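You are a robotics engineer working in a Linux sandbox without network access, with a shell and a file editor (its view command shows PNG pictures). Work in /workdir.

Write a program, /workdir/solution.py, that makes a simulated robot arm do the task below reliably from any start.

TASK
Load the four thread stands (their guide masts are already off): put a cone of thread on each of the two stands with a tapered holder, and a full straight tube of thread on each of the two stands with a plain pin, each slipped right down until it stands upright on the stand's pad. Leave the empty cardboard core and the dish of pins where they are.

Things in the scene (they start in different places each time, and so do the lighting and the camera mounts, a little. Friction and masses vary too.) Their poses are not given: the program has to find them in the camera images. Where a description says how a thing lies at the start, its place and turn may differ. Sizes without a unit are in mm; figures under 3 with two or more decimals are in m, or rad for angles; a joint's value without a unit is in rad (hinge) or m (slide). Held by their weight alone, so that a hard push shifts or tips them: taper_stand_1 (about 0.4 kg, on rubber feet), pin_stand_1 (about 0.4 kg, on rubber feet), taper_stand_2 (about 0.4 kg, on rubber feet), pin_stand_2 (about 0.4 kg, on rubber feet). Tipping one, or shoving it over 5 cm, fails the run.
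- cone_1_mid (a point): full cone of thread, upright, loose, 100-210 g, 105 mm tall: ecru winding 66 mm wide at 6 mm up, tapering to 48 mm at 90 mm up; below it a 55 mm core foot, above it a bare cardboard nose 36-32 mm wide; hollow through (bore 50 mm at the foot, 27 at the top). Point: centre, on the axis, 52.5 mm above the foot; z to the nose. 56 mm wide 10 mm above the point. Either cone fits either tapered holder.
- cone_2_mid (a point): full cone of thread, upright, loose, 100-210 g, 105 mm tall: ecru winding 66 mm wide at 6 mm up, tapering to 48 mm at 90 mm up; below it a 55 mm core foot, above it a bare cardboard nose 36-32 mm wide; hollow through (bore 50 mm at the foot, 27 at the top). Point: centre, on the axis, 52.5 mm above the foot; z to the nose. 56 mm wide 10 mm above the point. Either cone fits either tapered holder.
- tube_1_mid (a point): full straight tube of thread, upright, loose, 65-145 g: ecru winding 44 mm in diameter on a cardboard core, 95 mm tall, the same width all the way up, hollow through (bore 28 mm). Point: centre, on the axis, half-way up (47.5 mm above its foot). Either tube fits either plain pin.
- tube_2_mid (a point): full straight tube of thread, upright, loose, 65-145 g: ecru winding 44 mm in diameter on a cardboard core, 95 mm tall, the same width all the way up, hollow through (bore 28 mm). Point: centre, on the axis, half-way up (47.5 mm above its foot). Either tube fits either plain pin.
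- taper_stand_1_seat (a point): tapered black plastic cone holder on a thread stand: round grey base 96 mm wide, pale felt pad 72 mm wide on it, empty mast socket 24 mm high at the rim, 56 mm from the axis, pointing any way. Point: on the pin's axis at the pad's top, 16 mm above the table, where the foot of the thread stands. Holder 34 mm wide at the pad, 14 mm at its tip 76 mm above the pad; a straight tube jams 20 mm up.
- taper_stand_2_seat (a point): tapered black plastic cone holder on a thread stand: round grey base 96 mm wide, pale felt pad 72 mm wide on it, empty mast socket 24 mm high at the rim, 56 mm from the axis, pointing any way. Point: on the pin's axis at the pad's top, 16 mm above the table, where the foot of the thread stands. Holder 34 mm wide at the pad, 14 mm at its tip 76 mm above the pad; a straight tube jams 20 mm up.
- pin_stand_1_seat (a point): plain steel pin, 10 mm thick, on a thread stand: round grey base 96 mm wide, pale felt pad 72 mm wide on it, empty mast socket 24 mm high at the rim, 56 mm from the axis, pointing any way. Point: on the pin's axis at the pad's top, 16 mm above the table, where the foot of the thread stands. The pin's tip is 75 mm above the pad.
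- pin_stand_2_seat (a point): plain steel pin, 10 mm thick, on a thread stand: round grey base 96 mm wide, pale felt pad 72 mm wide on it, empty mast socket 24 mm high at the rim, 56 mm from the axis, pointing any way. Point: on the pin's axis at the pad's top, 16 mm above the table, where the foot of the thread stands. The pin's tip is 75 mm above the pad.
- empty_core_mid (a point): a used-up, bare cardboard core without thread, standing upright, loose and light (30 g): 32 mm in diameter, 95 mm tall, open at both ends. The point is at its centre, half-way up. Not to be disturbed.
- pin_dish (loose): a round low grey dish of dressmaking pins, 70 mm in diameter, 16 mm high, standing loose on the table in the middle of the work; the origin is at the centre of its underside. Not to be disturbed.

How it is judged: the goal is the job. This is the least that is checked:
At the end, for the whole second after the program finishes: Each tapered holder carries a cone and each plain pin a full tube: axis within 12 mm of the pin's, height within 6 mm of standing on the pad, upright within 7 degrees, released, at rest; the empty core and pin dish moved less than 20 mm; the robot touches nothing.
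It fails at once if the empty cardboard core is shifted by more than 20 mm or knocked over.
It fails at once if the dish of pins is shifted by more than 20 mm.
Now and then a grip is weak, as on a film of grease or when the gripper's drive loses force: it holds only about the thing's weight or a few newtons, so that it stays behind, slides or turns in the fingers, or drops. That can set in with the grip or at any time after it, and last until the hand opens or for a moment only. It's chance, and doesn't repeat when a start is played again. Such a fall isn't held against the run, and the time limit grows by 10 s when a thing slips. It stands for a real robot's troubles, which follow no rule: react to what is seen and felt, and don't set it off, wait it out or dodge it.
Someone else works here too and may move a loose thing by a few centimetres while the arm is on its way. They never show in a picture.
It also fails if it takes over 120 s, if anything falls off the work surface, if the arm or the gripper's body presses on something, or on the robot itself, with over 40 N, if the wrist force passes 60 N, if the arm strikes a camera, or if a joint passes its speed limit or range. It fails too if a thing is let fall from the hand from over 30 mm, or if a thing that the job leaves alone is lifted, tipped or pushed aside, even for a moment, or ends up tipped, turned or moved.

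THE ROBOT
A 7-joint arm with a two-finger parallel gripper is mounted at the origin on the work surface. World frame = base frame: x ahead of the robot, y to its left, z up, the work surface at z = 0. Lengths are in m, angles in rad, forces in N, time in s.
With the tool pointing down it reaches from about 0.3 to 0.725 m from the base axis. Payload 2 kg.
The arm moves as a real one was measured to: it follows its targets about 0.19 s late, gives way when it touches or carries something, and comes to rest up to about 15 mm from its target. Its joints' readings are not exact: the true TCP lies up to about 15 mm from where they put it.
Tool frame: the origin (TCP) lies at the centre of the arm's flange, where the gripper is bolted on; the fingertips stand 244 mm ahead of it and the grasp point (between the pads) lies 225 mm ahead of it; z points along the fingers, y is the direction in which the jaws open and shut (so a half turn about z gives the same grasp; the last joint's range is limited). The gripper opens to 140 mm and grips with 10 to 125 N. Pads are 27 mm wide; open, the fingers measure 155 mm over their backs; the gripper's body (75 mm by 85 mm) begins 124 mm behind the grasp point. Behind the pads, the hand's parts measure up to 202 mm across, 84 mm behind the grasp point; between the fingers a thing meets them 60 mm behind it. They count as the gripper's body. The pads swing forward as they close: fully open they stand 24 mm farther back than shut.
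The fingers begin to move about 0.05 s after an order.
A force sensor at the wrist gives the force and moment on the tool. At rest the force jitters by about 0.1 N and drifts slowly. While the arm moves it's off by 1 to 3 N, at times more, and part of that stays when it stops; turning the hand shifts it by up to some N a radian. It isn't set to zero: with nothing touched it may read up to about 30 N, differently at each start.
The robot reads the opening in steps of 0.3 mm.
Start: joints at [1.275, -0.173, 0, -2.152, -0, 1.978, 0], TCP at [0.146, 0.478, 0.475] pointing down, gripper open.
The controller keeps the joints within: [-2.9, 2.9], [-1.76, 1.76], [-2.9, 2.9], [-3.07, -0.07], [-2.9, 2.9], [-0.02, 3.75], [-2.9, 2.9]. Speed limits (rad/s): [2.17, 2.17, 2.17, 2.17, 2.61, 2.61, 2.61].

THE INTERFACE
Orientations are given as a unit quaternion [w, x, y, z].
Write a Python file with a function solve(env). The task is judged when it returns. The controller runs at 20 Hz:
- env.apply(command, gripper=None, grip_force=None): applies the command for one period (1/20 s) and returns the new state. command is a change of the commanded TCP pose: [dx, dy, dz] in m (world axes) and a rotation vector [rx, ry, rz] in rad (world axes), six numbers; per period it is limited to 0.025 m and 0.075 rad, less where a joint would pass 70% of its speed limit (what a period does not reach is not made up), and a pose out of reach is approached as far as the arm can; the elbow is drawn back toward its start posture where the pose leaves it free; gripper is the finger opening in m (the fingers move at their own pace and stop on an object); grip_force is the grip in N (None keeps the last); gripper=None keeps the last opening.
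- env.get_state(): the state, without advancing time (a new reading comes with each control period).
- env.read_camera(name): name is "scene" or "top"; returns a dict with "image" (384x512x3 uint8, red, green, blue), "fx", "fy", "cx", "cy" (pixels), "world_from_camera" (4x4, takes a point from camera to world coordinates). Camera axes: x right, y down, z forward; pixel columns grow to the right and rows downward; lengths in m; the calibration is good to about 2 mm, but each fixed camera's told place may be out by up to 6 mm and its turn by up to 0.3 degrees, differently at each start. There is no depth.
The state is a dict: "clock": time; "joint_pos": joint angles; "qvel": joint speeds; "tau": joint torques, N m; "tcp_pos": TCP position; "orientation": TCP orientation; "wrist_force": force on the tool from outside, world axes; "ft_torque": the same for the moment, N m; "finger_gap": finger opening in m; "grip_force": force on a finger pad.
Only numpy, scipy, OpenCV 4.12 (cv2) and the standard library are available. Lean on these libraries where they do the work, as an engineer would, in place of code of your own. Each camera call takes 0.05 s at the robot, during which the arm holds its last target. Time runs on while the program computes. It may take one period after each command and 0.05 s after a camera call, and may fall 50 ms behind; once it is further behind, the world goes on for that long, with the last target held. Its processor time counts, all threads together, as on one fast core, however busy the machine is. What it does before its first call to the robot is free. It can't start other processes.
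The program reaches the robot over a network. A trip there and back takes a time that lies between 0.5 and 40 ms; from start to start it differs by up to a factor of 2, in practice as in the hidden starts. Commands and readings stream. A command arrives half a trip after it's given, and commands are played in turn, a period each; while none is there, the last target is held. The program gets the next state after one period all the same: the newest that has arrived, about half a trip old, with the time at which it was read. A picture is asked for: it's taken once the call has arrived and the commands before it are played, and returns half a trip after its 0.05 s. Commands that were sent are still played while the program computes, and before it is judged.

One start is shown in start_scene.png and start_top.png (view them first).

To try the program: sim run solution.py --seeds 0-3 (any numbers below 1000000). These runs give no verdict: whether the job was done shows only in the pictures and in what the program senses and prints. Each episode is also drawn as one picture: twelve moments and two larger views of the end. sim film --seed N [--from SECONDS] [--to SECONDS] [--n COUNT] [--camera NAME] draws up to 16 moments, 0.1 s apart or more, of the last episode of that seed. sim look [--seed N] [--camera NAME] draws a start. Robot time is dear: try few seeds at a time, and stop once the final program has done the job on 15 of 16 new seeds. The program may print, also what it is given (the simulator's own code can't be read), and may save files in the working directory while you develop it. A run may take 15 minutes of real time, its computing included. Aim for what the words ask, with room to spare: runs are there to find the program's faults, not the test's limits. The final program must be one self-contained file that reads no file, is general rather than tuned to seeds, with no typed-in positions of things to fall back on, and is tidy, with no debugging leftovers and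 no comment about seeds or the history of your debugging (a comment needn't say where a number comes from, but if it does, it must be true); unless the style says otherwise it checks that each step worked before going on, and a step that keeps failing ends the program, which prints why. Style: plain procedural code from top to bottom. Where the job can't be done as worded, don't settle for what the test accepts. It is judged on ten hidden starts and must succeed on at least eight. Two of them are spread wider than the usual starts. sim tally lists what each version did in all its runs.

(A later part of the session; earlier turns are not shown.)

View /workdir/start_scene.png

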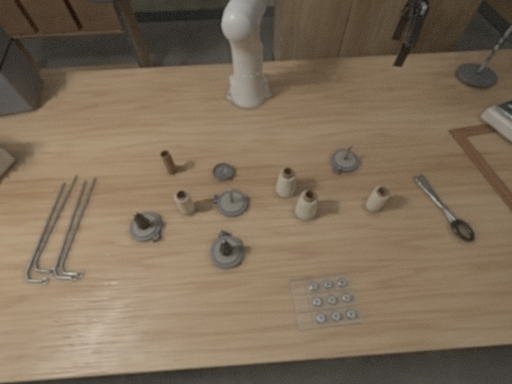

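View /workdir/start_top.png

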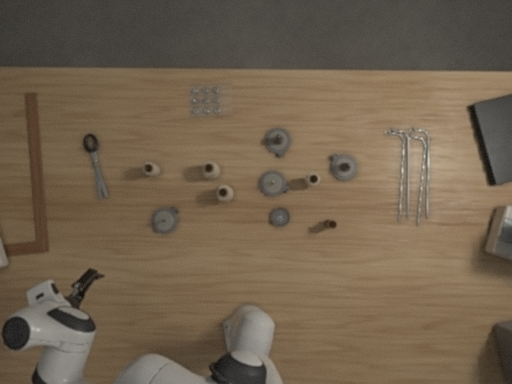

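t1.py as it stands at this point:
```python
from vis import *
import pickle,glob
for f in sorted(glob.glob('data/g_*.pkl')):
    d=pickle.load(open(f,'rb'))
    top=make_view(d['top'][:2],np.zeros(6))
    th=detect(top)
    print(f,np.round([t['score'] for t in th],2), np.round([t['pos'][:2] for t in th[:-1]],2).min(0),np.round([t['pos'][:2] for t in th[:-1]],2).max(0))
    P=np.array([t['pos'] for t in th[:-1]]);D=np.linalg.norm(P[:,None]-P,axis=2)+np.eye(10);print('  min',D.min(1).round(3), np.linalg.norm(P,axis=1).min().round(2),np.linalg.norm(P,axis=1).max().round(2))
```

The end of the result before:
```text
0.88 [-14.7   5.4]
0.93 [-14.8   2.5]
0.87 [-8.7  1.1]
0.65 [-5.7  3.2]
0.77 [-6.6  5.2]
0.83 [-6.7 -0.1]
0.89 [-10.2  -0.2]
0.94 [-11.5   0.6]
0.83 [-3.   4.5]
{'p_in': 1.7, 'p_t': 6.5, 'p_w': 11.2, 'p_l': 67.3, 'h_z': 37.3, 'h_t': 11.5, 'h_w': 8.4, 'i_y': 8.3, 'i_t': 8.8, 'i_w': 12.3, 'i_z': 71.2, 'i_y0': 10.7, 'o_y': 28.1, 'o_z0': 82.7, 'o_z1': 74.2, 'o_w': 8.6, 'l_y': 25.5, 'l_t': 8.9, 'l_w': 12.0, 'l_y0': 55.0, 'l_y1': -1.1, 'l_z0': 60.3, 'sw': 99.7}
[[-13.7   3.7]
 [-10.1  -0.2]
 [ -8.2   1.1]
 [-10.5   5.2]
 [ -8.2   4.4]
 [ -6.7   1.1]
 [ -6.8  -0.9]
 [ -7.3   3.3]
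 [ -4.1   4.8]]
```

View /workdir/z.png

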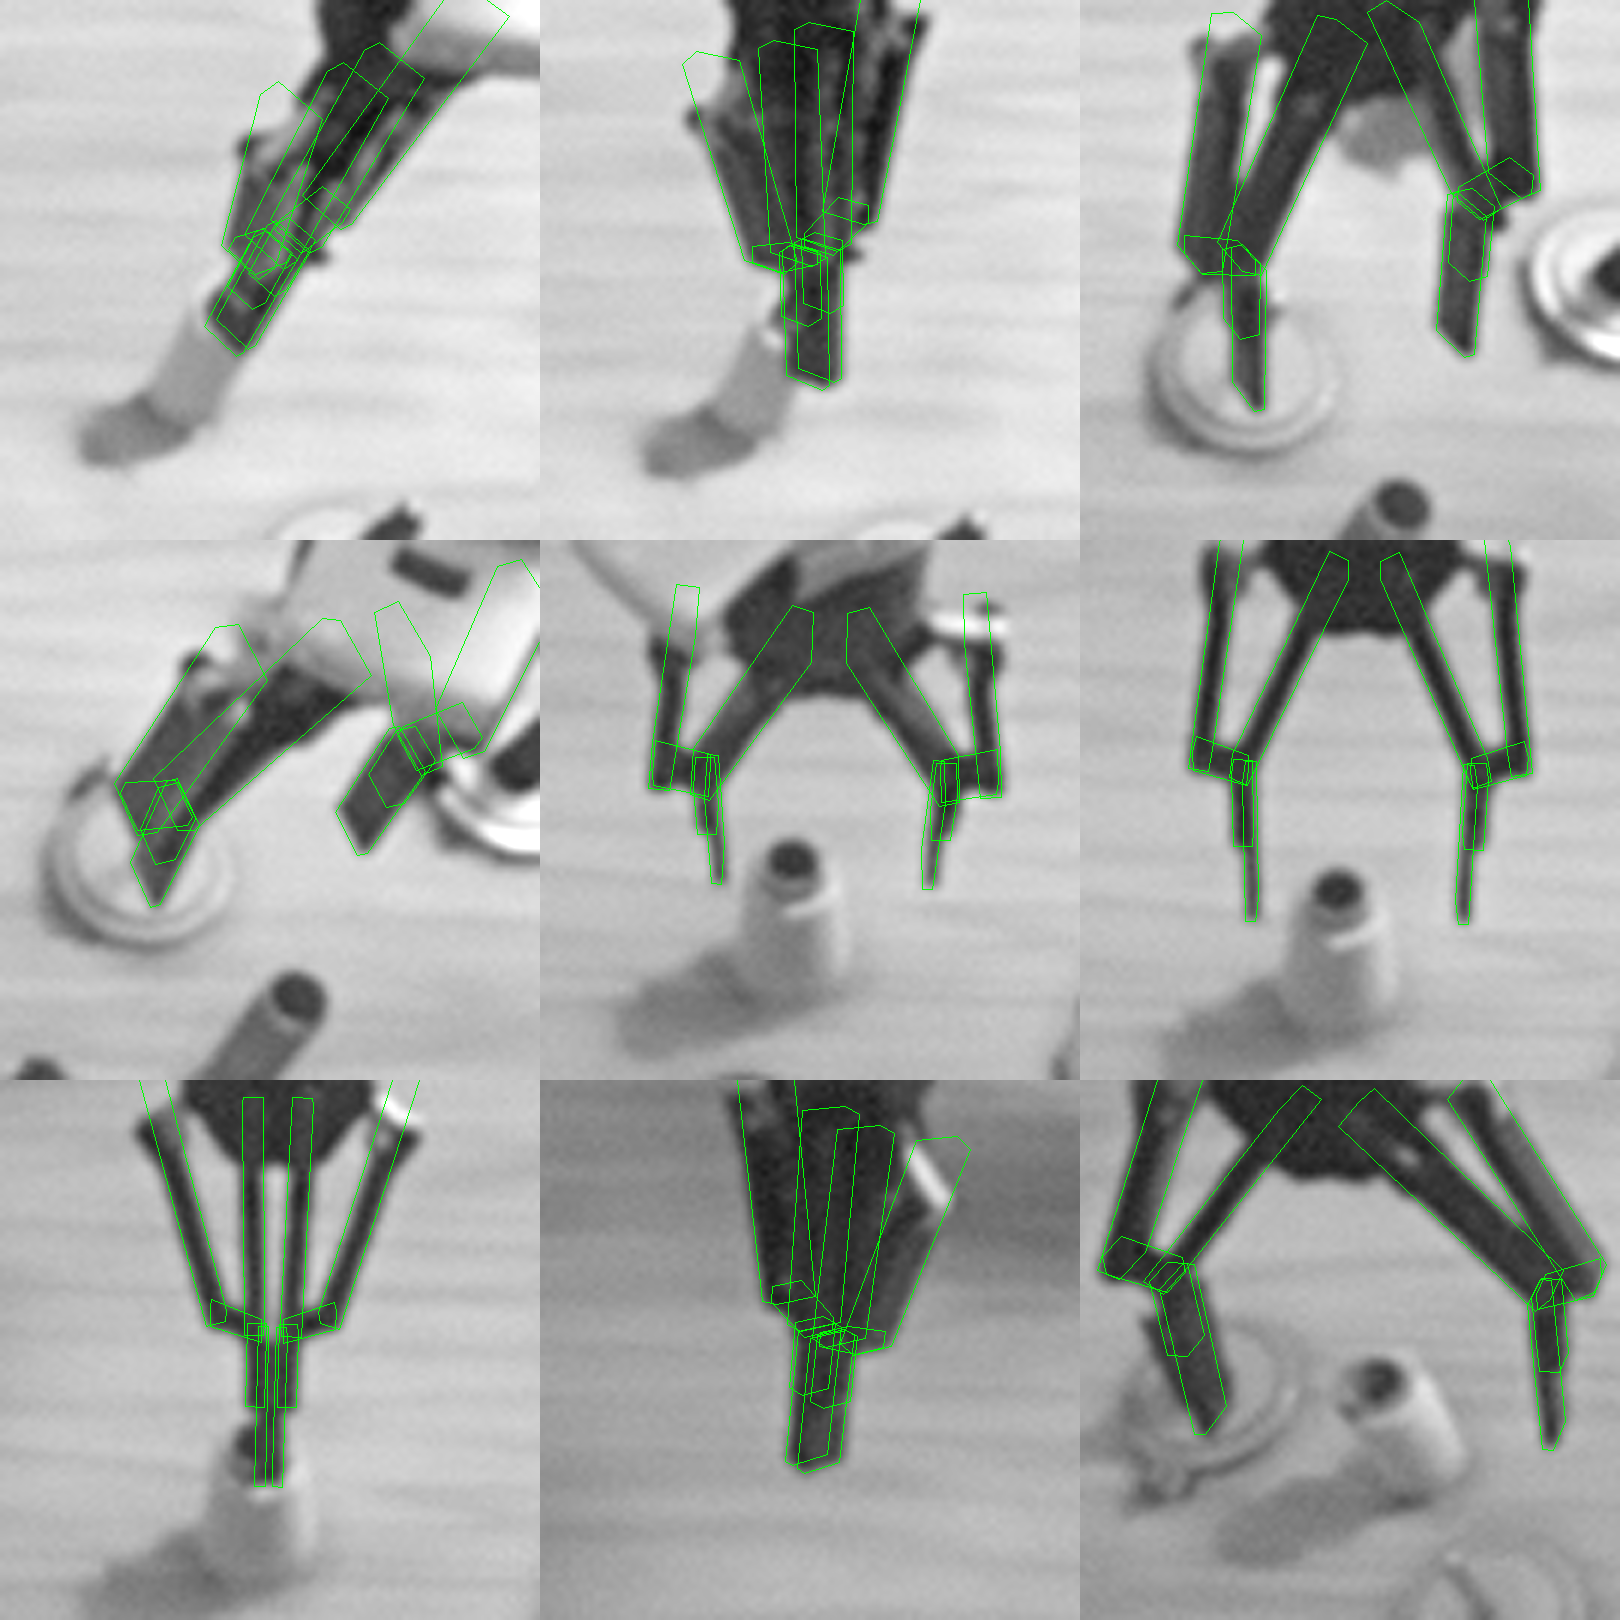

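```bash
cd /workdir; cat > t6.py <<'E'
import numpy as np,pickle
from scipy.spatial.transform import Rotation as Rot
DH=[(0,.333,0),(0,0,-1),(0,.316,1),(.0825,0,1),(-.0825,.384,-1),(0,0,1),(.088,0,1)]
def fk(q):
    R=np.eye(3);p=np.zeros(3);A=[];O=[]
    for (a,d,k),t in zip(DH,q):
        p=p+R[:,0]*a;R=R@Rot.from_rotvec([k*np.pi/2,0,0]).as_matrix()@Rot.from_rotvec([0,0,t]).as_matrix();p=p+R[:,2]*d
        A.append(R[:,2]);O.append(p)
    return p+R[:,2]*.107,R,np.array(A),np.array(O)
H=[];y=[]
for s,x,at in pickle.load(open('data/hx.pkl','rb')):
    p,R,A,O=fk(s['joint_pos']);Rs=Rot.from_quat(s['orientation'],scalar_first=True).as_matrix()
    print((p-s['tcp_pos']).round(5),Rot.from_matrix(R.T@Rs).as_rotvec().round(4))
    P=p+R[:,2]*.19;J=np.c_[np.cross(A,P-O).T*6,np.eye(3)*3];r=P-at
    M=np.c_[np.eye(2),-r[:2]/r[2]];H.append(M@J);y.append(x)
H=np.vstack(H);y=np.ravel(y)
w=np.linalg.solve(H.T@H/.25+np.eye(10),H.T@y/.25);print(w.round(2),(y-H@w).reshape(-1,2).round(1))
E
python3 t6.py
```

```text
[-0.e+00 -0.e+00 -3.e-05] [ 0. -0.  0.]
[ 1.e-05  1.e-05 -3.e-05] [ 0. -0. -0.]
[ 2.e-05  0.e+00 -3.e-05] [ 0. -0.  0.]
[ 0.e+00 -0.e+00 -3.e-05] [ 0. -0.  0.]
[-0.e+00  0.e+00 -3.e-05] [ 0. -0. -0.]
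[ 2.e-05  0.e+00 -3.e-05] [ 0. -0.  0.]
[ 2.e-05  0.e+00 -3.e-05] [0. 0. 0.]
[ 1.e-05 -1.e-05 -3.e-05] [0. 0. 0.]
[ 2.e-05 -0.e+00 -3.e-05] [0. 0. 0.]
[ 0.39  0.1   0.76 -0.63  2.45 -1.3   0.   -1.03 -0.42  1.87] [[-1.   0.7]
 [-1.1  0.1]
 [ 0.2 -0.6]
 [ 0.1 -0.3]
 [ 1.1 -0.6]
 [ 1.1 -0.3]
 [ 0.4 -0.5]
 [-1.5  1.4]
 [ 0.7  0.1]]
```

```bash
cd /workdir; cat > p1.py <<'E'
"""Load four thread stands: cones onto the tapered holders, tubes onto the plain pins.

Things are located by fitting their known shapes to the pictures. The arm's reading errors are
estimated as it works, from sightings of its fingers and from one touch of the table.
"""
import cv2
import numpy as np
from scipy import ndimage
from scipy.optimize import least_squares
from scipy.spatial.transform import Rotation as Rot

UP = np.array([0.0, 0.0, 1.0])
FLAT = np.array([1.0, 1.0, 0.0])

# The things. A shape is a list of convex parts, later ones covering earlier ones;
# a part is the hull of rings given as (height, radius) in mm.
BASE = [[(0, 48), (13, 48)], [(13, 48)], [(16, 36)]]
PROFILE = {
    "cone": [[(6, 33), (90, 24)], [(90, 24)], [(90, 18), (105, 16)], [(105, 13)]],
    "tube": [[(4, 22), (91, 22)], [(91, 22)], [(91, 16), (95, 16)], [(95, 13.5)]],
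    "core": [[(0, 16), (95, 16)], [(95, 13.5)]],
    "taper": BASE + [[(16, 17), (92, 7)]],
    "pin": BASE + [[(16, 5), (91, 5)]],
    "dish": [[(0, 35), (16, 35)], [(16, 32)]],
}
HEIGHT = {"cone": 0.105, "tube": 0.095, "core": 0.095, "taper": 0.092, "pin": 0.091, "dish": 0.016}
RADIUS = {"cone": 0.033, "tube": 0.022, "core": 0.016, "taper": 0.048, "pin": 0.048, "dish": 0.035}
HOLDER = {"cone": "taper", "tube": "pin"}
PAD_Z = 0.016
CIRCLE = 1.008 * np.array([[np.cos(a), np.sin(a), 0.0] for a in np.arange(20) * np.pi / 10])

# The arm: modified Denavit-Hartenberg rows (a, d, alpha in quarter turns), and its limits.
LINKS = [(0, 0.333, 0), (0, 0, -1), (0, 0.316, 1), (0.0825, 0, 1), (-0.0825, 0.384, -1), (0, 0, 1), (0.088, 0, 1)]
FLANGE = 0.107
JOINT_LOW = np.array([-2.9, -1.76, -2.9, -3.07, -2.9, -0.02, -2.9])
JOINT_HIGH = np.array([2.9, 1.76, 2.9, -0.07, 2.9, 3.75, 2.9])
PERIOD = 0.05
LAG = 4                 # periods by which the arm trails its target
HAND = 0.225            # flange to grasp point; all poses below are those of the grasp point

LEAN = 0.3              # the hand leans away from the scene camera so that it sees the fingers
GRIP_HEIGHT = 0.062     # of the grasp point above a spool's foot: over the centre of mass
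GRIP_FORCE = 40.0
GRIP_WIDTH = {"cone": 0.058, "tube": 0.044}
OPENING = {"cone": 0.096, "tube": 0.084}
TRAVEL_Z = 0.175        # empty hand: the fingertips clear a loaded stand
CARRY_Z = 0.14          # loaded hand: the spool's foot clears a loaded stand
TOUCH_FORCE = 6.0


class Failure(Exception):
    """A step kept failing; the message says why."""


# ---------------------------------------------------------------- shapes

def rings(profile, foot, axis):
    across = np.cross(axis, [1.0, 0.0, 0.0] if abs(axis[0]) < 0.7 else UP)
    across /= np.linalg.norm(across)
    frame = np.array([across, np.cross(axis, across), axis])
    return np.vstack([CIRCLE * r + UP * z for z, r in profile]) / 1000 @ frame + foot


def shape(thing, **changes):
    """The convex parts of a thing, in world coordinates."""
    thing = dict(thing, **changes)
    foot = thing["foot"]
    parts = [rings(part, foot, thing["axis"]) for part in PROFILE[thing["kind"]]]
    if "socket" in thing:
        out = np.array([np.cos(thing["socket"]), np.sin(thing["socket"]), 0.0])
        parts.insert(2, np.vstack([rings([(3, 10), (13, 10)], foot + 0.045 * out, UP),
                                   rings([(3, 9), (24, 9)], foot + 0.056 * out, UP)]))
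    return parts


def shapes(things, *but):
    return [part for thing in things if not any(thing is b for b in but) for part in shape(thing)]


def tip_reach(gap):
    """How far the fingertips stand ahead of the grasp point."""
    return 0.144 + 0.1 * np.sqrt(1 - (gap / 0.2 - 0.05) ** 2) - HAND


def mirrored(bars, pos, turn):
    """Both fingers' copies of prisms given as ([(y, z), ...], half width) in mm in the hand's frame."""
    return [np.array([(x, side * y, z) for x in (-half, half) for y, z in corners]) / 1000 @ turn.T + pos
            for side in (1, -1) for corners, half in bars]


def finger_shape(pos, turn, gap):
    """The fingers' pads and links as they show in the pictures."""
    y, z = 500 * gap, 1000 * tip_reach(gap)
    return mirrored([
        ([(y + 1.5, z), (y + 6.5, z), (y + 6.5, z - 70), (y + 1.5, z - 70)], 11.5),
        ([(y + 3, z - 37), (y + 11.5, z - 37), (y + 11.5, z - 72), (y + 3, z - 72)], 8.5),
        ([(y + 4.2, z - 69.5), (y + 12.4, z - 73), (14.8, -154.7), (6.6, -151.3)], 12.3),
        ([(y + 5, z - 67), (y + 28, z - 74), (y + 28, z - 83), (y + 5, z - 74)], 8.6),
        ([(y + 21, z - 76), (y + 30, z - 76), (59, -165), (50, -165)], 12.0)], pos, turn)


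def hand_shape(pos, turn, gap):
    """The fingers, the gripper's body and the wrist."""
    return finger_shape(pos, turn, gap) + [
        mirrored([([(-43, -124), (43, -124), (65, -160), (-65, -160), (-43, -225), (43, -225)], 38)], pos, turn)[0],
        rings([(-225, 55), (-380, 55)], pos, turn[:, 2])]


# ---------------------------------------------------------------- pictures

def take_view(robot, name, count=1):
    """A picture as brightness and tint; the tint is zero on the wood, in light and in shadow."""
    shots = [robot["env"].read_camera(name) for _ in range(count)]
    rgb = np.mean([shot["image"] for shot in shots], axis=0, dtype=np.float32)
    grey = rgb @ np.full(3, 1 / 3, np.float32)
    warmth = rgb[..., 0] - rgb[..., 2]
    coarse = np.clip(400 * warmth[::4, ::4] / (grey[::4, ::4] + 1), 0, 255).astype(np.uint8)
    wood = cv2.resize(cv2.medianBlur(coarse, 25).astype(np.float32) / 400, grey.shape[::-1])
    shot = shots[0]
    tint = warmth - wood * grey
    view = {"grey": grey, "tint": tint, "hue": tint / (grey + 5), "told": shot["world_from_camera"],
            "f": np.array([shot["fx"], shot["fy"]]), "c": np.array([shot["cx"], shot["cy"]])}
    return corrected(view, robot["camera_fix"][name])


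def corrected(view, fix):
    told = view["told"]
    return dict(view, at=told[:3, 3] + fix[:3], axes=Rot.from_rotvec(fix[3:]).as_matrix() @ told[:3, :3])


def project(view, points):
    local = (points - view["at"]) @ view["axes"]
    return local[..., :2] / local[..., 2:] * view["f"] + view["c"]


def unproject(view, pixel, z):
    ray = view["axes"] @ np.append((pixel - view["c"]) / view["f"], 1.0)
    return view["at"] + ray * (z - view["at"][2]) / ray[2]


def sample(view, channel, points):
    return ndimage.map_coordinates(view[channel], project(view, points).T[::-1], order=1)


def outline(view, parts, grow):
    """Mask of the pixels that the parts cover, grown by some pixels."""
    mask = np.zeros(view["grey"].shape, np.uint8)
    for part in parts:
        cv2.fillConvexPoly(mask, cv2.convexHull(np.round(project(view, part)).astype(np.int32)), 1)
    return cv2.dilate(mask, cv2.getStructuringElement(cv2.MORPH_ELLIPSE, (2 * grow + 1,) * 2)) > 0


def cut_out(view, parts, hidden=(), margin=4):
    """The pixels on and around the parts, less those that the hidden parts may cover."""
    mask = outline(view, parts, margin)
    if not mask.any():
        raise Failure("something that must be seen is outside the camera's view")
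    left, top, width, height = cv2.boundingRect(mask.astype(np.uint8))
    v, u = np.mgrid[top:top + height, left:left + width]
    used = (mask & ~outline(view, hidden, 2))[v, u].ravel()
    pixels = np.c_[u.ravel(), v.ravel()].astype(np.float32)
    spot = (pixels[used] - pixels.mean(axis=0)) / [width, height]
    data = np.c_[view["grey"][v, u].ravel(), 4 * view["tint"][v, u].ravel()][used]
    return {"view": view, "size": u.shape, "pixels": pixels, "used": used, "data": data.astype(float),
            "ramp": np.c_[np.ones(len(spot)), spot], "weight": np.ones((len(spot), 1))}


def render(crop, parts, merged=False):
    """Each pixel's share of every part (or of all as one) and of the background, blurred like the camera."""
    free = np.ones(len(crop["pixels"]), np.float32)
    layers = []
    for part in parts[::-1]:
        hull = cv2.convexHull(project(crop["view"], part).astype(np.float32))[:, 0]
        edge = np.roll(hull, -1, axis=0) - hull
        normal = edge[:, ::-1] * np.float32([1, -1]) / (np.hypot(*edge.T)[:, None] + 1e-9)
        outside = (normal @ crop["pixels"].T - (normal * hull).sum(axis=1)[:, None]).max(axis=0)
        layers.append(np.clip(0.5 - outside, 0, free))
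        free = free - layers[-1]
    stack = np.stack(([1 - free] if merged else layers) + [free], axis=1)
    return cv2.GaussianBlur(stack.reshape(*crop["size"], -1), (7, 7), 1.0).reshape(len(free), -1)


def misfit(crop, parts, merged=False):
    """What is left of the picture when each part is given the smooth colour that suits it best."""
    shares = render(crop, parts, merged)[crop["used"]]
    basis = (shares[:, :, None] * crop["ramp"][:, None, :]).reshape(len(shares), 3 * shares.shape[1])
    weighted = basis * crop["weight"]
    ridge = np.diag(np.tile([1e-3, 0.03, 0.03], shares.shape[1]))
    return crop["data"] - basis @ np.linalg.solve(weighted.T @ basis + ridge, weighted.T @ crop["data"])


def fit(crops, model, steps, rounds=8, merged=False):
    """Robust Gauss-Newton fit of model(x) to the crops, from x = 0; steps sets the scale of each unknown."""
    crops = [dict(crop) for crop in crops]
    x = np.zeros(len(steps))

    def residual(at):
        parts = model(at)
        return np.concatenate([(misfit(c, parts, merged) * c["weight"] ** 0.5).ravel() for c in crops])

    for _ in range(rounds):
        for crop in crops:
            crop["weight"] = 1 / (1 + (misfit(crop, model(x), merged) ** 2).sum(axis=1, keepdims=True) / 20 ** 2)
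        error = residual(x)
        slope = np.array([residual(x + step) - error for step in np.diag(steps)])
        change = -np.linalg.solve(slope @ slope.T + 5 * np.eye(len(x)), slope @ error)
        x = x + np.clip(1.3 * change, -6, 6) * steps
        if np.abs(change).max() < 0.2:
            break
    return x


def fit_foot(crops, thing, **changes):
    """Where an upright thing stands."""
    thing = dict(thing, **changes)
    shift = fit(crops, lambda x: shape(thing, foot=thing["foot"] + [*x, 0]), [0.0005] * 2)
    return thing["foot"] + [*shift, 0]


def cost(crops, parts):
    return sum(np.log((misfit(crop, parts) ** 2).mean()) / 2 for crop in crops)


def disc_mean(image, outer, inner=0.0):
    n = int(outer) + 1
    r = np.hypot(*np.mgrid[-n:n + 1, -n:n + 1])
    kernel = np.clip(outer + 0.5 - r, 0, 1) - (np.clip(inner + 0.5 - r, 0, 1) if inner else 0)
    return cv2.filter2D(image, -1, kernel / kernel.sum())


def peaks(top, score, count, apart, z):
    """The best places within the arm's reach in a score map of the top view, as (point at height z, score)."""
    arc = np.array([[np.cos(a), np.sin(a), 0.0] for a in np.linspace(-1.15, 1.15, 16)])
    area = np.zeros(score.shape, np.uint8)
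    cv2.fillPoly(area, [project(top, np.vstack([0.82 * arc, 0.24 * arc[::-1]])).astype(np.int32)], 1)
    score = np.where(area > 0, score, -9).astype(np.float32)
    found = []
    for _ in range(count):
        _, best, _, pixel = cv2.minMaxLoc(score)
        found.append((unproject(top, np.array(pixel), z), best))
        cv2.circle(score, pixel, int(apart * pixels_per_metre(top)), -9, -1)
    return found


def pixels_per_metre(top):
    return top["f"][0] / top["at"][2]


def bore_score(top):
    """High on the dark brown bore of an upright spool or core."""
    m = pixels_per_metre(top)
    dark = 1 - disc_mean(top["grey"], 0.011 * m) / disc_mean(top["grey"] + 1, 0.028 * m, 0.018 * m)
    return dark + 2 * np.minimum(disc_mean(top["hue"], 0.011 * m), 0.1)


# ---------------------------------------------------------------- first survey

def detect(top):
    """Rough places of the four stands, the dish, and the five things with a bore."""
    m = pixels_per_metre(top)
    greyness = np.clip(-top["hue"], 0, 0.25)
    stands = peaks(top, disc_mean(greyness, 0.046 * m, 0.022 * m) - disc_mean(greyness, 0.062 * m, 0.052 * m),
                   4, 0.09, 0.012)
    score = disc_mean(greyness, 0.033 * m) - disc_mean(greyness, 0.048 * m, 0.039 * m)
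    for point, _ in stands:
        cv2.circle(score, project(top, point).astype(int), int(0.075 * m), -9, -1)
    dish = peaks(top, score, 1, 0.09, 0.012)
    bores = peaks(top, bore_score(top), 5, 0.045, 0.1)
    if min(s for _, s in stands + dish) < 0.1 or min(s for _, s in bores) < 0.45:
        return None
    things = [{"kind": kind, "foot": point * FLAT, "axis": UP}
              for kind, found in (("taper", stands), ("dish", dish), ("cone", bores)) for point, _ in found]
    angles = np.arange(36) * np.pi / 18
    for stand in things[:4]:
        rim = stand["foot"] + np.c_[0.057 * np.cos(angles), 0.057 * np.sin(angles), np.full(36, 0.015)]
        stand["socket"] = angles[ndimage.gaussian_filter1d(sample(top, "hue", rim), 1, mode="wrap").argmin()]
    return things


def tell_apart(top, scene, things, group, kinds):
    """Give the first kind to the two things that it suits best, the second to the other two."""
    lead = []
    for thing in group:
        crops = [cut_out(view, shape(thing), shapes(things, thing)) for view in (top, scene)]
        costs = [sum(cost([crop], shape(thing, kind=kind, foot=fit_foot([crop], thing, kind=kind))) for crop in crops)
                 for kind in kinds]
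        lead.append(costs[0] - costs[1])
    for rank, index in enumerate(np.argsort(lead)):
        group[index]["kind"] = kinds[rank // 2]


def align_cameras(robot, top, scene, things, margin):
    """Correct both cameras' told poses so that they agree about the things; returns the corrected views."""
    seen = []
    for thing in things:
        z = 0.012 if RADIUS[thing["kind"]] > 0.034 else HEIGHT[thing["kind"]] - 0.01
        crops = [cut_out(view, shape(thing), shapes(things, thing), margin) for view in (top, scene)]
        seen.append([project(crop["view"], fit_foot([crop], thing) + z * UP) for crop in crops] + [z])

    def places(fix):
        views = corrected(top, fix[:6]), corrected(scene, fix[6:])
        return np.array([[unproject(views[0], a, z), unproject(views[1], b, z)] for a, b, z in seen])

    fix = least_squares(lambda f: np.r_[np.diff(places(f), axis=1).ravel() / 0.001, f / 0.003],
                        np.zeros(12), x_scale=0.001, loss="soft_l1").x
    for thing, place in zip(things, places(fix)):
        thing["foot"] = place.mean(axis=0) * FLAT
    robot["camera_fix"] = {"top": fix[:6], "scene": fix[6:]}
    return corrected(top, fix[:6]), corrected(scene, fix[6:])


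def survey(robot):
    """Find and name all ten things."""
    for _ in range(3):
        top, scene = take_view(robot, "top", 2), take_view(robot, "scene", 2)
        things = detect(top)
        if things:
            break
    else:
        raise Failure("the top camera does not show four stands, a dish, four spools and a core")
    top, scene = align_cameras(robot, top, scene, things[:5], 6)
    tell_apart(top, scene, things, things[:4], ("taper", "pin"))
    side = np.outer(np.linspace(0.015, 0.06, 8), UP)
    max(things[5:], key=lambda thing: sample(scene, "hue", thing["foot"] + side).mean())["kind"] = "core"
    tell_apart(top, scene, things, [thing for thing in things if thing["kind"] == "cone"], ("cone", "tube"))
    top, scene = align_cameras(robot, top, scene, things, 4)
    for thing in things:
        thing["pictured"] = scene
    robot["eye"] = scene["at"]
    robot["first_top"] = top
    return things

E
cat > p2.py <<'E'

# ---------------------------------------------------------------- where the hand really is

def kinematics(joints):
    """Grasp point, hand axes, and the Jacobian (velocity over angular velocity) for these joint angles."""
    turn, pos, axes, origins = np.eye(3), np.zeros(3), [], []
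    for (a, d, quarter), angle in zip(LINKS, joints):
        c, s, ca = np.cos(angle), np.sin(angle), 1 - abs(quarter)
        pos = pos + a * turn[:, 0]
        turn = turn @ np.array([[c, -s, 0], [ca * s, ca * c, -quarter], [quarter * s, quarter * c, ca]])
        pos = pos + d * turn[:, 2]
        axes.append(turn[:, 2])
        origins.append(pos)
    pos = pos + (FLANGE + HAND) * turn[:, 2]
    return pos, turn, np.vstack([np.cross(axes, pos - np.array(origins)).T, np.transpose(axes)])


def error_model(robot):
    """The pose by the joints' readings, and how ten unknowns (joint offsets, camera shift) would move it."""
    pos, turn, jacobian = kinematics(robot["state"]["joint_pos"])
    ray = pos - robot["eye"]
    along_ray = np.c_[np.eye(2), -ray[:2] / ray[2]]
    return pos, turn, np.c_[jacobian, np.vstack([along_ray, np.zeros((4, 3))])], along_ray


def update_pose(robot):
    pos, turn, effect, _ = error_model(robot)
    robot["reading_error"] = error = effect @ robot["offsets"]
    robot["pos"], robot["turn"] = pos + error[:3], rotation(error[3:]) @ turn


def learn(robot, directions, surprise, noise):
    """Kalman update: along these directions the hand was found this far from where it was thought to be."""
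    seen = directions @ error_model(robot)[2][:3]
    spread = robot["spread"]
    gain = spread @ seen.T @ np.linalg.inv(seen @ spread @ seen.T + noise ** 2 * np.eye(len(seen)))
    robot["offsets"] = robot["offsets"] + gain @ surprise
    robot["spread"] = spread - gain @ seen @ spread
    update_pose(robot)


def sight_fingers(robot, scene, things, search=3):
    """Correct the hand's pose by the fingers' outline, sought within some pixels; False if it is not found."""
    pos, turn, gap = robot["pos"], robot["turn"], robot["state"]["finger_gap"]
    y, z = 500 * gap, 1000 * tip_reach(gap)
    lower = [([(y - 6, z), (y + 14, z), (y + 32, z - 72), (y + 25, z - 105), (y - 20, z - 105)], 13)]
    crop = cut_out(scene, mirrored(lower, pos, turn))
    template = render(crop, finger_shape(pos, turn, gap), True)[:, 0].reshape(crop["size"])
    (height, width), (left, top) = crop["size"], crop["pixels"][0].astype(int)
    window = np.pad(scene["grey"], search, mode="edge")[top:top + height + 2 * search, left:left + width + 2 * search]
    darkness = -np.minimum(window, np.float32(0.8 * np.percentile(window, 75)))
    _, match, _, corner = cv2.minMaxLoc(cv2.matchTemplate(darkness, template, cv2.TM_CCOEFF_NORMED))
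    rough = unproject(scene, project(scene, pos) + corner - search, pos[2])
    dark_parts = [shape(thing)[-1] for thing in things if thing["kind"] not in ("pin", "dish")]
    crop = cut_out(scene, mirrored(lower, rough, turn), dark_parts)
    crop["data"] = crop["data"][:, :1]
    shift = fit([crop], lambda x: finger_shape(rough + [*x, 0], turn, gap), [0.0005] * 2, merged=True)
    surprise = (rough - pos)[:2] + shift
    trace("sight", match, surprise * 1e3)
    if match < 0.55 or np.linalg.norm(shift) > 0.007:
        return False
    learn(robot, error_model(robot)[3], surprise, 0.001)
    return True


# ---------------------------------------------------------------- motion

def rotation(vector):
    return Rot.from_rotvec(vector).as_matrix()


def turn_between(start, end):
    return Rot.from_matrix(end @ start.T).as_rotvec()


def hand_turn(yaw, lean):
    """Fingers down, jaws level, the fingertips leading the wrist in the direction yaw."""
    return Rot.from_euler("ZYX", [yaw, -lean, np.pi]).as_matrix()


def connect(env):
    state = env.get_state()
    pos, turn, _ = kinematics(state["joint_pos"])
    return {"env": env, "state": state, "pos": pos, "turn": turn, "home": (pos, turn), "rest": state["joint_pos"],
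            "sent": (state["tcp_pos"], turn), "goals": [(pos, turn)] * (LAG + 1), "trim": np.zeros(6),
            "forces": [state["wrist_force"]] * 6, "gap": state["finger_gap"], "held_gap": None,
            "offsets": np.zeros(10), "spread": np.diag([0.008 ** 2] * 7 + [0.004 ** 2] * 3),
            "reading_error": np.zeros(6), "camera_fix": {"top": np.zeros(6), "scene": np.zeros(6)}}


def tick(robot, goal=None, trim=(0, 0, 0, 0, 0, 0)):
    """One control period toward the goal pose; trim gives the gains that work off the arm's friction error."""
    pos, turn = goal or robot["goals"][-1]
    robot["goals"] = robot["goals"][1:] + [(pos, turn)]
    due_pos, due_turn = robot["goals"][0]
    behind = np.r_[due_pos - robot["pos"], turn_between(robot["turn"], due_turn)]
    limit = np.repeat([0.025, 0.06], 3)
    robot["trim"] = np.clip(robot["trim"] + PERIOD * np.array(trim) * behind, -limit, limit)
    extra = robot["trim"] - robot["reading_error"]
    turn = rotation(extra[3:]) @ turn
    tcp = pos + extra[:3] - HAND * turn[:, 2]
    shift, spin = tcp - robot["sent"][0], turn_between(robot["sent"][1], turn)
    shift *= min(1, 0.024 / (np.linalg.norm(shift) + 1e-12))
    spin *= min(1, 0.072 / (np.linalg.norm(spin) + 1e-12))
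    robot["sent"] = robot["sent"][0] + shift, rotation(spin) @ robot["sent"][1]
    robot["state"] = robot["env"].apply(np.r_[shift, spin], gripper=robot["gap"], grip_force=GRIP_FORCE)
    robot["forces"] = robot["forces"][1:] + [robot["state"]["wrist_force"]]
    update_pose(robot)
    trace_tick(robot)


def wait(robot, seconds):
    for _ in range(round(seconds / PERIOD)):
        tick(robot)


def settle(robot, within=0.0015, seconds=1.5):
    """Bring the hand to rest on its goal."""
    for count in range(round(seconds / PERIOD)):
        before = robot["pos"]
        tick(robot, trim=[3.0] * 6)
        miss = (robot["goals"][-1][0] - robot["pos"]) * [1, 1, 0.5]
        if count >= 1 and np.linalg.norm(miss) < within and np.linalg.norm(robot["pos"] - before) < 0.0004:
            return


def lost_load(robot):
    return robot["held_gap"] is not None and robot["state"]["finger_gap"] < robot["held_gap"] - 0.012


def move(robot, pos, turn=None, via=None, speed=0.3):
    """A smooth free move, curved toward via. It is cut short, and returns False, if the load is lost."""
    start, start_turn = robot["goals"][-1]
    via = (start + pos) / 2 if via is None else via
    spin = np.zeros(3) if turn is None else turn_between(start_turn, turn)
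    swing = np.arctan2(pos[1], pos[0]) - np.arctan2(start[1], start[0])
    length = np.linalg.norm(via - start) + np.linalg.norm(pos - via)
    seconds = max(length / speed, np.linalg.norm(spin) / 0.85, abs(spin[2] - swing) / 1.05, 1.6 * length ** 0.5)
    for u in np.linspace(0, 1, int(seconds / PERIOD) + 3)[1:]:
        u = u * u * (3 - 2 * u)
        robot["trim"] *= 0.9
        tick(robot, ((1 - u) ** 2 * start + 2 * u * (1 - u) * via + u * u * pos, rotation(u * spin) @ start_turn))
        if lost_load(robot):
            return False
    wait(robot, LAG * PERIOD)
    return True


def slide(robot, legs, guarded=True):
    """Straight up or down through legs of (height, speed), holding the line. True if stopped by a contact."""
    free_force = np.mean(robot["forces"], axis=0)
    (x, y, z), turn = robot["goals"][-1]
    heights, pace = [], 0.0
    for height, speed in legs:
        while abs(height - z) > 1e-6:
            pace = min(speed, pace + 0.025, (0.8 * abs(height - z)) ** 0.5 + 0.02)
            z += np.clip(height - z, -pace * PERIOD, pace * PERIOD)
            heights.append(z)
    for z in heights + [z] * LAG:
        tick(robot, (np.array([x, y, z]), turn), trim=[3, 3, 0, 3, 3, 3])
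        push = np.median(robot["forces"][-3:], axis=0) - free_force
        if guarded and (push[2] > TOUCH_FORCE or np.linalg.norm(push) > 2 * TOUCH_FORCE):
            trace("contact", push, robot["pos"] * 1e3)
            robot["goals"] = [(np.array([x, y, robot["pos"][2]]), turn)] * (LAG + 1)
            return True
        if lost_load(robot):
            break
    return False


def set_gap(robot, gap):
    """Open or close the fingers and wait until they stop."""
    robot["gap"], robot["held_gap"] = gap, None
    gaps = []
    while len(gaps) < 4 or (np.ptp(gaps[-3:]) > 0.0004 and len(gaps) < 50):
        tick(robot)
        gaps.append(robot["state"]["finger_gap"])
    return gaps[-1]


def rise(robot, z=TRAVEL_Z):
    if robot["goals"][-1][0][2] < z - 0.002:
        slide(robot, [(z, 0.2)], guarded=False)


# ---------------------------------------------------------------- planning

def distance_to(points, thing):
    """Least distance from the points to a thing, taken as cylinders about its axis."""
    along = (points - thing["foot"]) @ thing["axis"]
    out = np.linalg.norm(points - thing["foot"] - along[:, None] * thing["axis"], axis=1)
    kind = thing["kind"]
    cylinders = [(0.066, 0.024), (0.017, 0.092)] if "socket" in thing else [(RADIUS[kind], HEIGHT[kind])]
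    return min(np.maximum(out - radius, np.maximum(along - height, -along)).min() for radius, height in cylinders)


def clearance(pos, turn, gap, things):
    """Room between the hand, and the space that it sweeps on its way down, and the things."""
    parts = hand_shape(pos, turn, gap)
    points = np.vstack([((part[:, None] + part) / 2).reshape(-1, 3) for part in parts[:-1]] + [parts[-1]])
    return min(distance_to(points, thing) for thing in things)


def choose_yaw(robot, pos, gap, things):
    """The yaw that keeps the hand clear of the things and shows the camera the space between the fingers."""
    facing = np.arctan2(robot["eye"][1] - pos[1], robot["eye"][0] - pos[0])
    outward = np.arctan2(pos[1], pos[0])

    def drawback(yaw):
        turn = hand_turn(yaw, LEAN)
        reach = np.hypot(*(pos - HAND * turn[:, 2])[:2])
        return ((yaw - 0.7 * facing) ** 2 + 150 * max(0, 0.022 - clearance(pos, turn, gap, things))
                + 30 * max(0, reach - 0.69) + 5 * max(0, abs(yaw - outward) - 2))

    return min(facing + np.linspace(-1.35, 1.35, 19), key=drawback)


def choose_via(start, end, things):
    """A bend for the way from start to end that keeps a load from passing over things, the core and dish above all."""
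    across = np.cross(end - start, UP)
    across /= np.linalg.norm(across) + 1e-9
    u = np.linspace(0, 1, 30)[:, None]

    def drawback(via):
        path = ((1 - u) ** 2 * start + 2 * u * (1 - u) * via + u * u * end)[:, :2]
        reach = np.hypot(*path.T)
        risk = 1 + 200 * (np.maximum(0, 0.36 - reach) + np.maximum(0, reach - 0.72))
        for thing in things:
            near = np.exp(-(np.linalg.norm(path - thing["foot"][:2], axis=1) / (RADIUS[thing["kind"]] + 0.05)) ** 2)
            risk += near * (20 if thing["kind"] in ("core", "dish") else 4)
        return risk[1:] @ np.linalg.norm(np.diff(path, axis=0), axis=1)

    return min((start + share * (end - start) + side * across
                for share in (0.2, 0.5, 0.8) for side in np.linspace(-0.4, 0.4, 17)), key=drawback)


def free_spots(things, near):
    """Places on the table between the things, the roomy ones close to near first."""
    feet = np.array([thing["foot"] for thing in things])
    low, high = feet.min(axis=0), feet.max(axis=0)
    spots = [np.array([x, y, 0.0]) for x in np.arange(low[0] - 0.04, high[0], 0.02)
             for y in np.arange(low[1], high[1], 0.02) if 0.42 < np.hypot(x, y) < 0.64]
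    radii = np.array([RADIUS[thing["kind"]] for thing in things])
    return sorted(spots, key=lambda spot: 0.1 * np.linalg.norm((spot - near)[:2])
                  - min(0.09, (np.linalg.norm((feet - spot)[:, :2], axis=1) - radii).min()))

E
cat > p3.py <<'E'

# ---------------------------------------------------------------- steps of the job

def calibrate(robot, things):
    """Find the fingers in the scene camera, and the table's height with the fingertips."""
    for spot in free_spots(things, np.mean([thing["foot"] for thing in things], axis=0))[:30:10]:
        turn = hand_turn(choose_yaw(robot, spot + 0.02 * UP, 0.04, things), LEAN)
        robot["gap"] = 0.04
        move(robot, spot + (TRAVEL_Z + 0.01) * UP, turn)
        settle(robot, 0.01)
        if sight_fingers(robot, take_view(robot, "scene"), things, search=14):
            settle(robot, 0.004)
            if slide(robot, [(0.05, 0.2), (-0.01, 0.03)]):
                y, z = 500 * robot["state"]["finger_gap"], 1000 * tip_reach(robot["state"]["finger_gap"])
                tips = np.vstack(mirrored([([(y, z)], 12)], robot["pos"], robot["turn"]))[:, 2]
                trace("touch", tips * 1e3)
                if abs(tips.min()) < 0.025:
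                    learn(robot, UP[None], [-tips.min()], 0.0007)
                    rise(robot)
                    return
        rise(robot, TRAVEL_Z + 0.01)
    raise Failure("could not calibrate the arm: the fingers were not seen or the table was not felt")


def likeness(scene, thing, hidden):
    """Correlation of the thing's place in this picture with the picture in which it was found."""
    mask = outline(scene, shape(thing), 2) & ~outline(scene, hidden, 2)
    if mask.sum() < 80:
        return 0.0
    pair = [np.c_[view["grey"][mask], 4 * view["tint"][mask]] for view in (scene, thing["pictured"])]
    return np.corrcoef([(data - data.mean(axis=0)).ravel() for data in pair])[0, 1]


def look(robot, things):
    """A scene picture with the hand at rest; corrects the hand's pose and returns what the hand hides."""
    scene = take_view(robot, "scene")
    tick(robot)
    sight_fingers(robot, scene, things)
    return scene, hand_shape(robot["pos"], robot["turn"], robot["state"]["finger_gap"])


def still_there(scene, hand, spool, things):
    """Check that the spool stands where it was, and refine that place."""
    hidden = hand + shapes(things, spool)
    foot = fit_foot([cut_out(scene, shape(spool), hidden)], spool)
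    match = likeness(scene, spool, hidden)
    trace("there", spool["kind"], match, (foot - spool["foot"]) * 1e3)
    return match > 0.6 and np.linalg.norm(foot - spool["foot"]) < 0.005


def grip(robot, spool):
    """Close on the spool and note how it lies in the hand; False if the fingers do not stop at its width."""
    gap = set_gap(robot, 0.0)
    trace("grip", spool["kind"], gap * 1e3, robot["state"]["grip_force"])
    if abs(gap - GRIP_WIDTH[spool["kind"]]) > 0.007:
        return False
    robot["held_gap"] = gap
    robot["hold"] = (robot["turn"].T @ (spool["foot"] - robot["pos"]) * [1, 0, 1],
                     robot["turn"].T @ spool["axis"] * [1, 0, 1])
    return True


def pick(robot, spool, things):
    """Take an upright spool and lift it; returns what went wrong, if anything."""
    kind = spool["kind"]
    grasp = spool["foot"] + GRIP_HEIGHT * UP
    others = [thing for thing in things if thing is not spool]
    turn = hand_turn(choose_yaw(robot, grasp, OPENING[kind], others), LEAN)
    trace("pick", kind, grasp, clearance(grasp, turn, OPENING[kind], others))
    robot["gap"] = OPENING[kind]
    move(robot, grasp * FLAT + TRAVEL_Z * UP, turn)
    settle(robot, 0.004)
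    if not still_there(*look(robot, things), spool, things):
        return "it was not where it had been"
    if slide(robot, [(grasp[2], 0.12)]):
        return "the hand met something on its way down"
    settle(robot, 0.002)
    if not still_there(*look(robot, things), spool, things):
        return "it was not between the fingers"
    if not grip(robot, spool):
        return "the fingers did not close on it"
    rise(robot, CARRY_Z + GRIP_HEIGHT)
    return "it slipped out as it was lifted" if lost_load(robot) else None


def held(robot, spool, slip=0.0, twist=0.0, shift=0.0):
    """The spool as it lies in the hand, after a slip along its axis and a twist between the pads."""
    foot, axis = robot["hold"]
    turn = robot["turn"] @ rotation([0, twist, 0])
    return dict(spool, foot=robot["pos"] + turn @ (foot - slip * axis + [0, shift, 0]), axis=turn @ axis)


def check_hold(robot, spool, things):
    others = [thing for thing in things if thing is not spool]
    scene, hand = look(robot, others + [held(robot, spool)])
    crop = cut_out(scene, shape(held(robot, spool)), hand)
    x = fit([crop], lambda x: shape(held(robot, spool, *x)), [0.0007, 0.01, 0.0005])
    trace("hold", x * [1e3, 57, 1e3], robot["state"]["finger_gap"] * 1e3)


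def pose_for(robot, foot, yaw):
    """The hand's pose that stands the held spool upright with its foot here."""
    held_foot, axis = robot["hold"]
    turn = hand_turn(yaw, np.arctan2(-axis[0], -axis[2]))
    return foot - turn @ held_foot, turn


def place(robot, spool, stand, things):
    """Carry the held spool to the stand and slip it on; returns what went wrong, if anything."""
    kind = spool["kind"]
    seat = stand["foot"] + PAD_Z * UP
    others = [thing for thing in things if thing is not spool and thing is not stand]
    yaw = choose_yaw(robot, seat + GRIP_HEIGHT * UP, OPENING[kind], others)
    pos, turn = pose_for(robot, stand["foot"] + CARRY_Z * UP, yaw)
    trace("place", seat)
    if not move(robot, pos, turn, choose_via(robot["goals"][-1][0], pos, others)):
        return "it slipped out on the way"
    settle(robot, 0.004)
    check_hold(robot, spool, things)
    seated = pose_for(robot, seat, yaw)[0][2]
    slide(robot, [(seated + 0.085, 0.1)])
    settle(robot)
    if not slide(robot, [(seated + 0.06, 0.05), (seated + 0.012, 0.09), (seated - 0.015, 0.03)]):
        return "no contact"
    trace("seat", (held(robot, spool)["foot"] - seat) * 1e3)
    wait(robot, 0.2)
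    check_hold(robot, spool, things)
    set_gap(robot, OPENING[kind])
    spool.update(foot=seat, on=stand)
    rise(robot)


def solve(env):
    robot = connect(env)
    try:
        things = survey(robot)
        update_pose(robot)
        calibrate(robot, things)
        for _ in range(4):
            spool = min((t for t in things if t["kind"] in HOLDER and "on" not in t), key=lambda t: np.linalg.norm(t["foot"] - robot["pos"]))
            stand = min((t for t in things if t["kind"] == HOLDER[spool["kind"]] and not any(s.get("on") is t for s in things)), key=lambda t: np.linalg.norm(t["foot"] - spool["foot"]))
            trouble = pick(robot, spool, things) or place(robot, spool, stand, things)
            if trouble:
                trace(trouble)
                wait(robot, 1); set_gap(robot, 0.1); rise(robot); spool["on"] = None
        move(robot, *robot["home"])
        settle(robot)
        take_view(robot, "top", 2), take_view(robot, "scene", 2)
    except Failure as failure:
        print("Stopped:", failure)
E
cat > tail.py <<'E'

import pickle, os, time, traceback
_rec = {"ticks": [], "shots": [], "msgs": []}
_r = [None]
def trace(*a):
    t = _r[0]["state"]["clock"] if _r[0] else 0
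    m = "%.1f " % t + " ".join(x if isinstance(x, str) else str(np.round(x, 2).tolist()) for x in a)
    _rec["msgs"].append(m); print(m)
def trace_tick(robot):
    _r[0] = robot
    _rec["ticks"].append(dict(state=robot["state"], goal=robot["goals"][-1], pos=robot["pos"], turn=robot["turn"], trim=robot["trim"].copy(), sent=robot["sent"]))
class _Env:
    def __init__(s, e): s.e = e
    def apply(s, *a, **k): return s.e.apply(*a, **k)
    def get_state(s): return s.e.get_state()
    def read_camera(s, n):
        c = s.e.read_camera(n)
        r = {k: (dict(v) if isinstance(v, dict) else v) for k, v in (_r[0] or {}).items() if k not in ("env", "first_top", "empty_top")}
        _rec["shots"].append((n, c, r)); return c
_solve = solve
def solve(env):
    try: _solve(_Env(env))
    except Exception: traceback.print_exc(file=__import__("sys").stdout)
    os.makedirs("rec", exist_ok=True)
    name = "rec/r%03d.pkl" % len(os.listdir("rec"))
    pickle.dump(_rec, open(name, "wb")); print("saved", name)
    for v in _rec.values(): v.clear()
    _r[0] = None
E
cat p1.py p2.py p3.py tail.py > dev.py
cat > t7.py <<'E'
import dev,pickle,glob,time,numpy as np
class Env:
    def __init__(s,d):s.d=d;s.i=0
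    def get_state(s):return s.d['state']
    def read_camera(s,n):s.i+=1;return s.d[n][s.i%2]
for f in sorted(glob.glob('data/g_*.pkl')):
    r=dev.connect(Env(pickle.load(open(f,'rb'))));t=time.time();th=dev.survey(r)
    print(f,round(time.time()-t,2),[x['kind'] for x in th])
t=time.time();dev.choose_yaw(r,th[6]['foot']+.06*dev.UP,.09,th[:6]);print(time.time()-t)
t=time.time();dev.choose_via(th[6]['foot'],th[0]['foot'],th[1:6]);print(time.time()-t)
t=time.time();dev.free_spots(th,th[0]['foot']);print(time.time()-t)
print(dev.kinematics(r['rest'])[0]-.225*r['turn'][:,2],r['state']['tcp_pos'])
E
OMP_NUM_THREADS=1 python3 t7.py
```

```text
data/g_0.pkl 1.28 ['pin', 'pin', 'taper', 'taper', 'dish', 'cone', 'tube', 'cone', 'tube', 'core']
data/g_10.pkl 1.14 ['pin', 'pin', 'taper', 'taper', 'dish', 'cone', 'tube', 'tube', 'cone', 'core']
data/g_11.pkl 1.04 ['pin', 'pin', 'taper', 'taper', 'dish', 'cone', 'core', 'tube', 'cone', 'tube']
data/g_2.pkl 1.16 ['pin', 'taper', 'pin', 'taper', 'dish', 'cone', 'cone', 'core', 'tube', 'tube']
data/g_3.pkl 1.11 ['pin', 'pin', 'taper', 'taper', 'dish', 'cone', 'tube', 'cone', 'tube', 'core']
data/g_4.pkl 1.06 ['taper', 'pin', 'taper', 'pin', 'dish', 'tube', 'cone', 'tube', 'cone', 'core']
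data/g_5.pkl 1.08 ['pin', 'taper', 'pin', 'taper', 'dish', 'tube', 'cone', 'tube', 'cone', 'core']
data/g_6.pkl 1.14 ['pin', 'pin', 'taper', 'taper', 'dish', 'cone', 'cone', 'tube', 'tube', 'core']
data/g_7.pkl 1.09 ['taper', 'pin', 'taper', 'pin', 'dish', 'cone', 'tube', 'cone', 'tube', 'core']
data/g_8.pkl 1.28 ['taper', 'pin', 'pin', 'taper', 'dish', 'cone', 'cone', 'tube', 'tube', 'core']
data/g_9.pkl 1.0 ['taper', 'pin', 'pin', 'taper', 'dish', 'cone', 'cone', 'tube', 'tube', 'core']
0.009056568145751953
0.0030128955841064453
0.003313779830932617
[0.14593987 0.47827264 0.47582991] [0.14593986 0.47827258 0.47586391]
```

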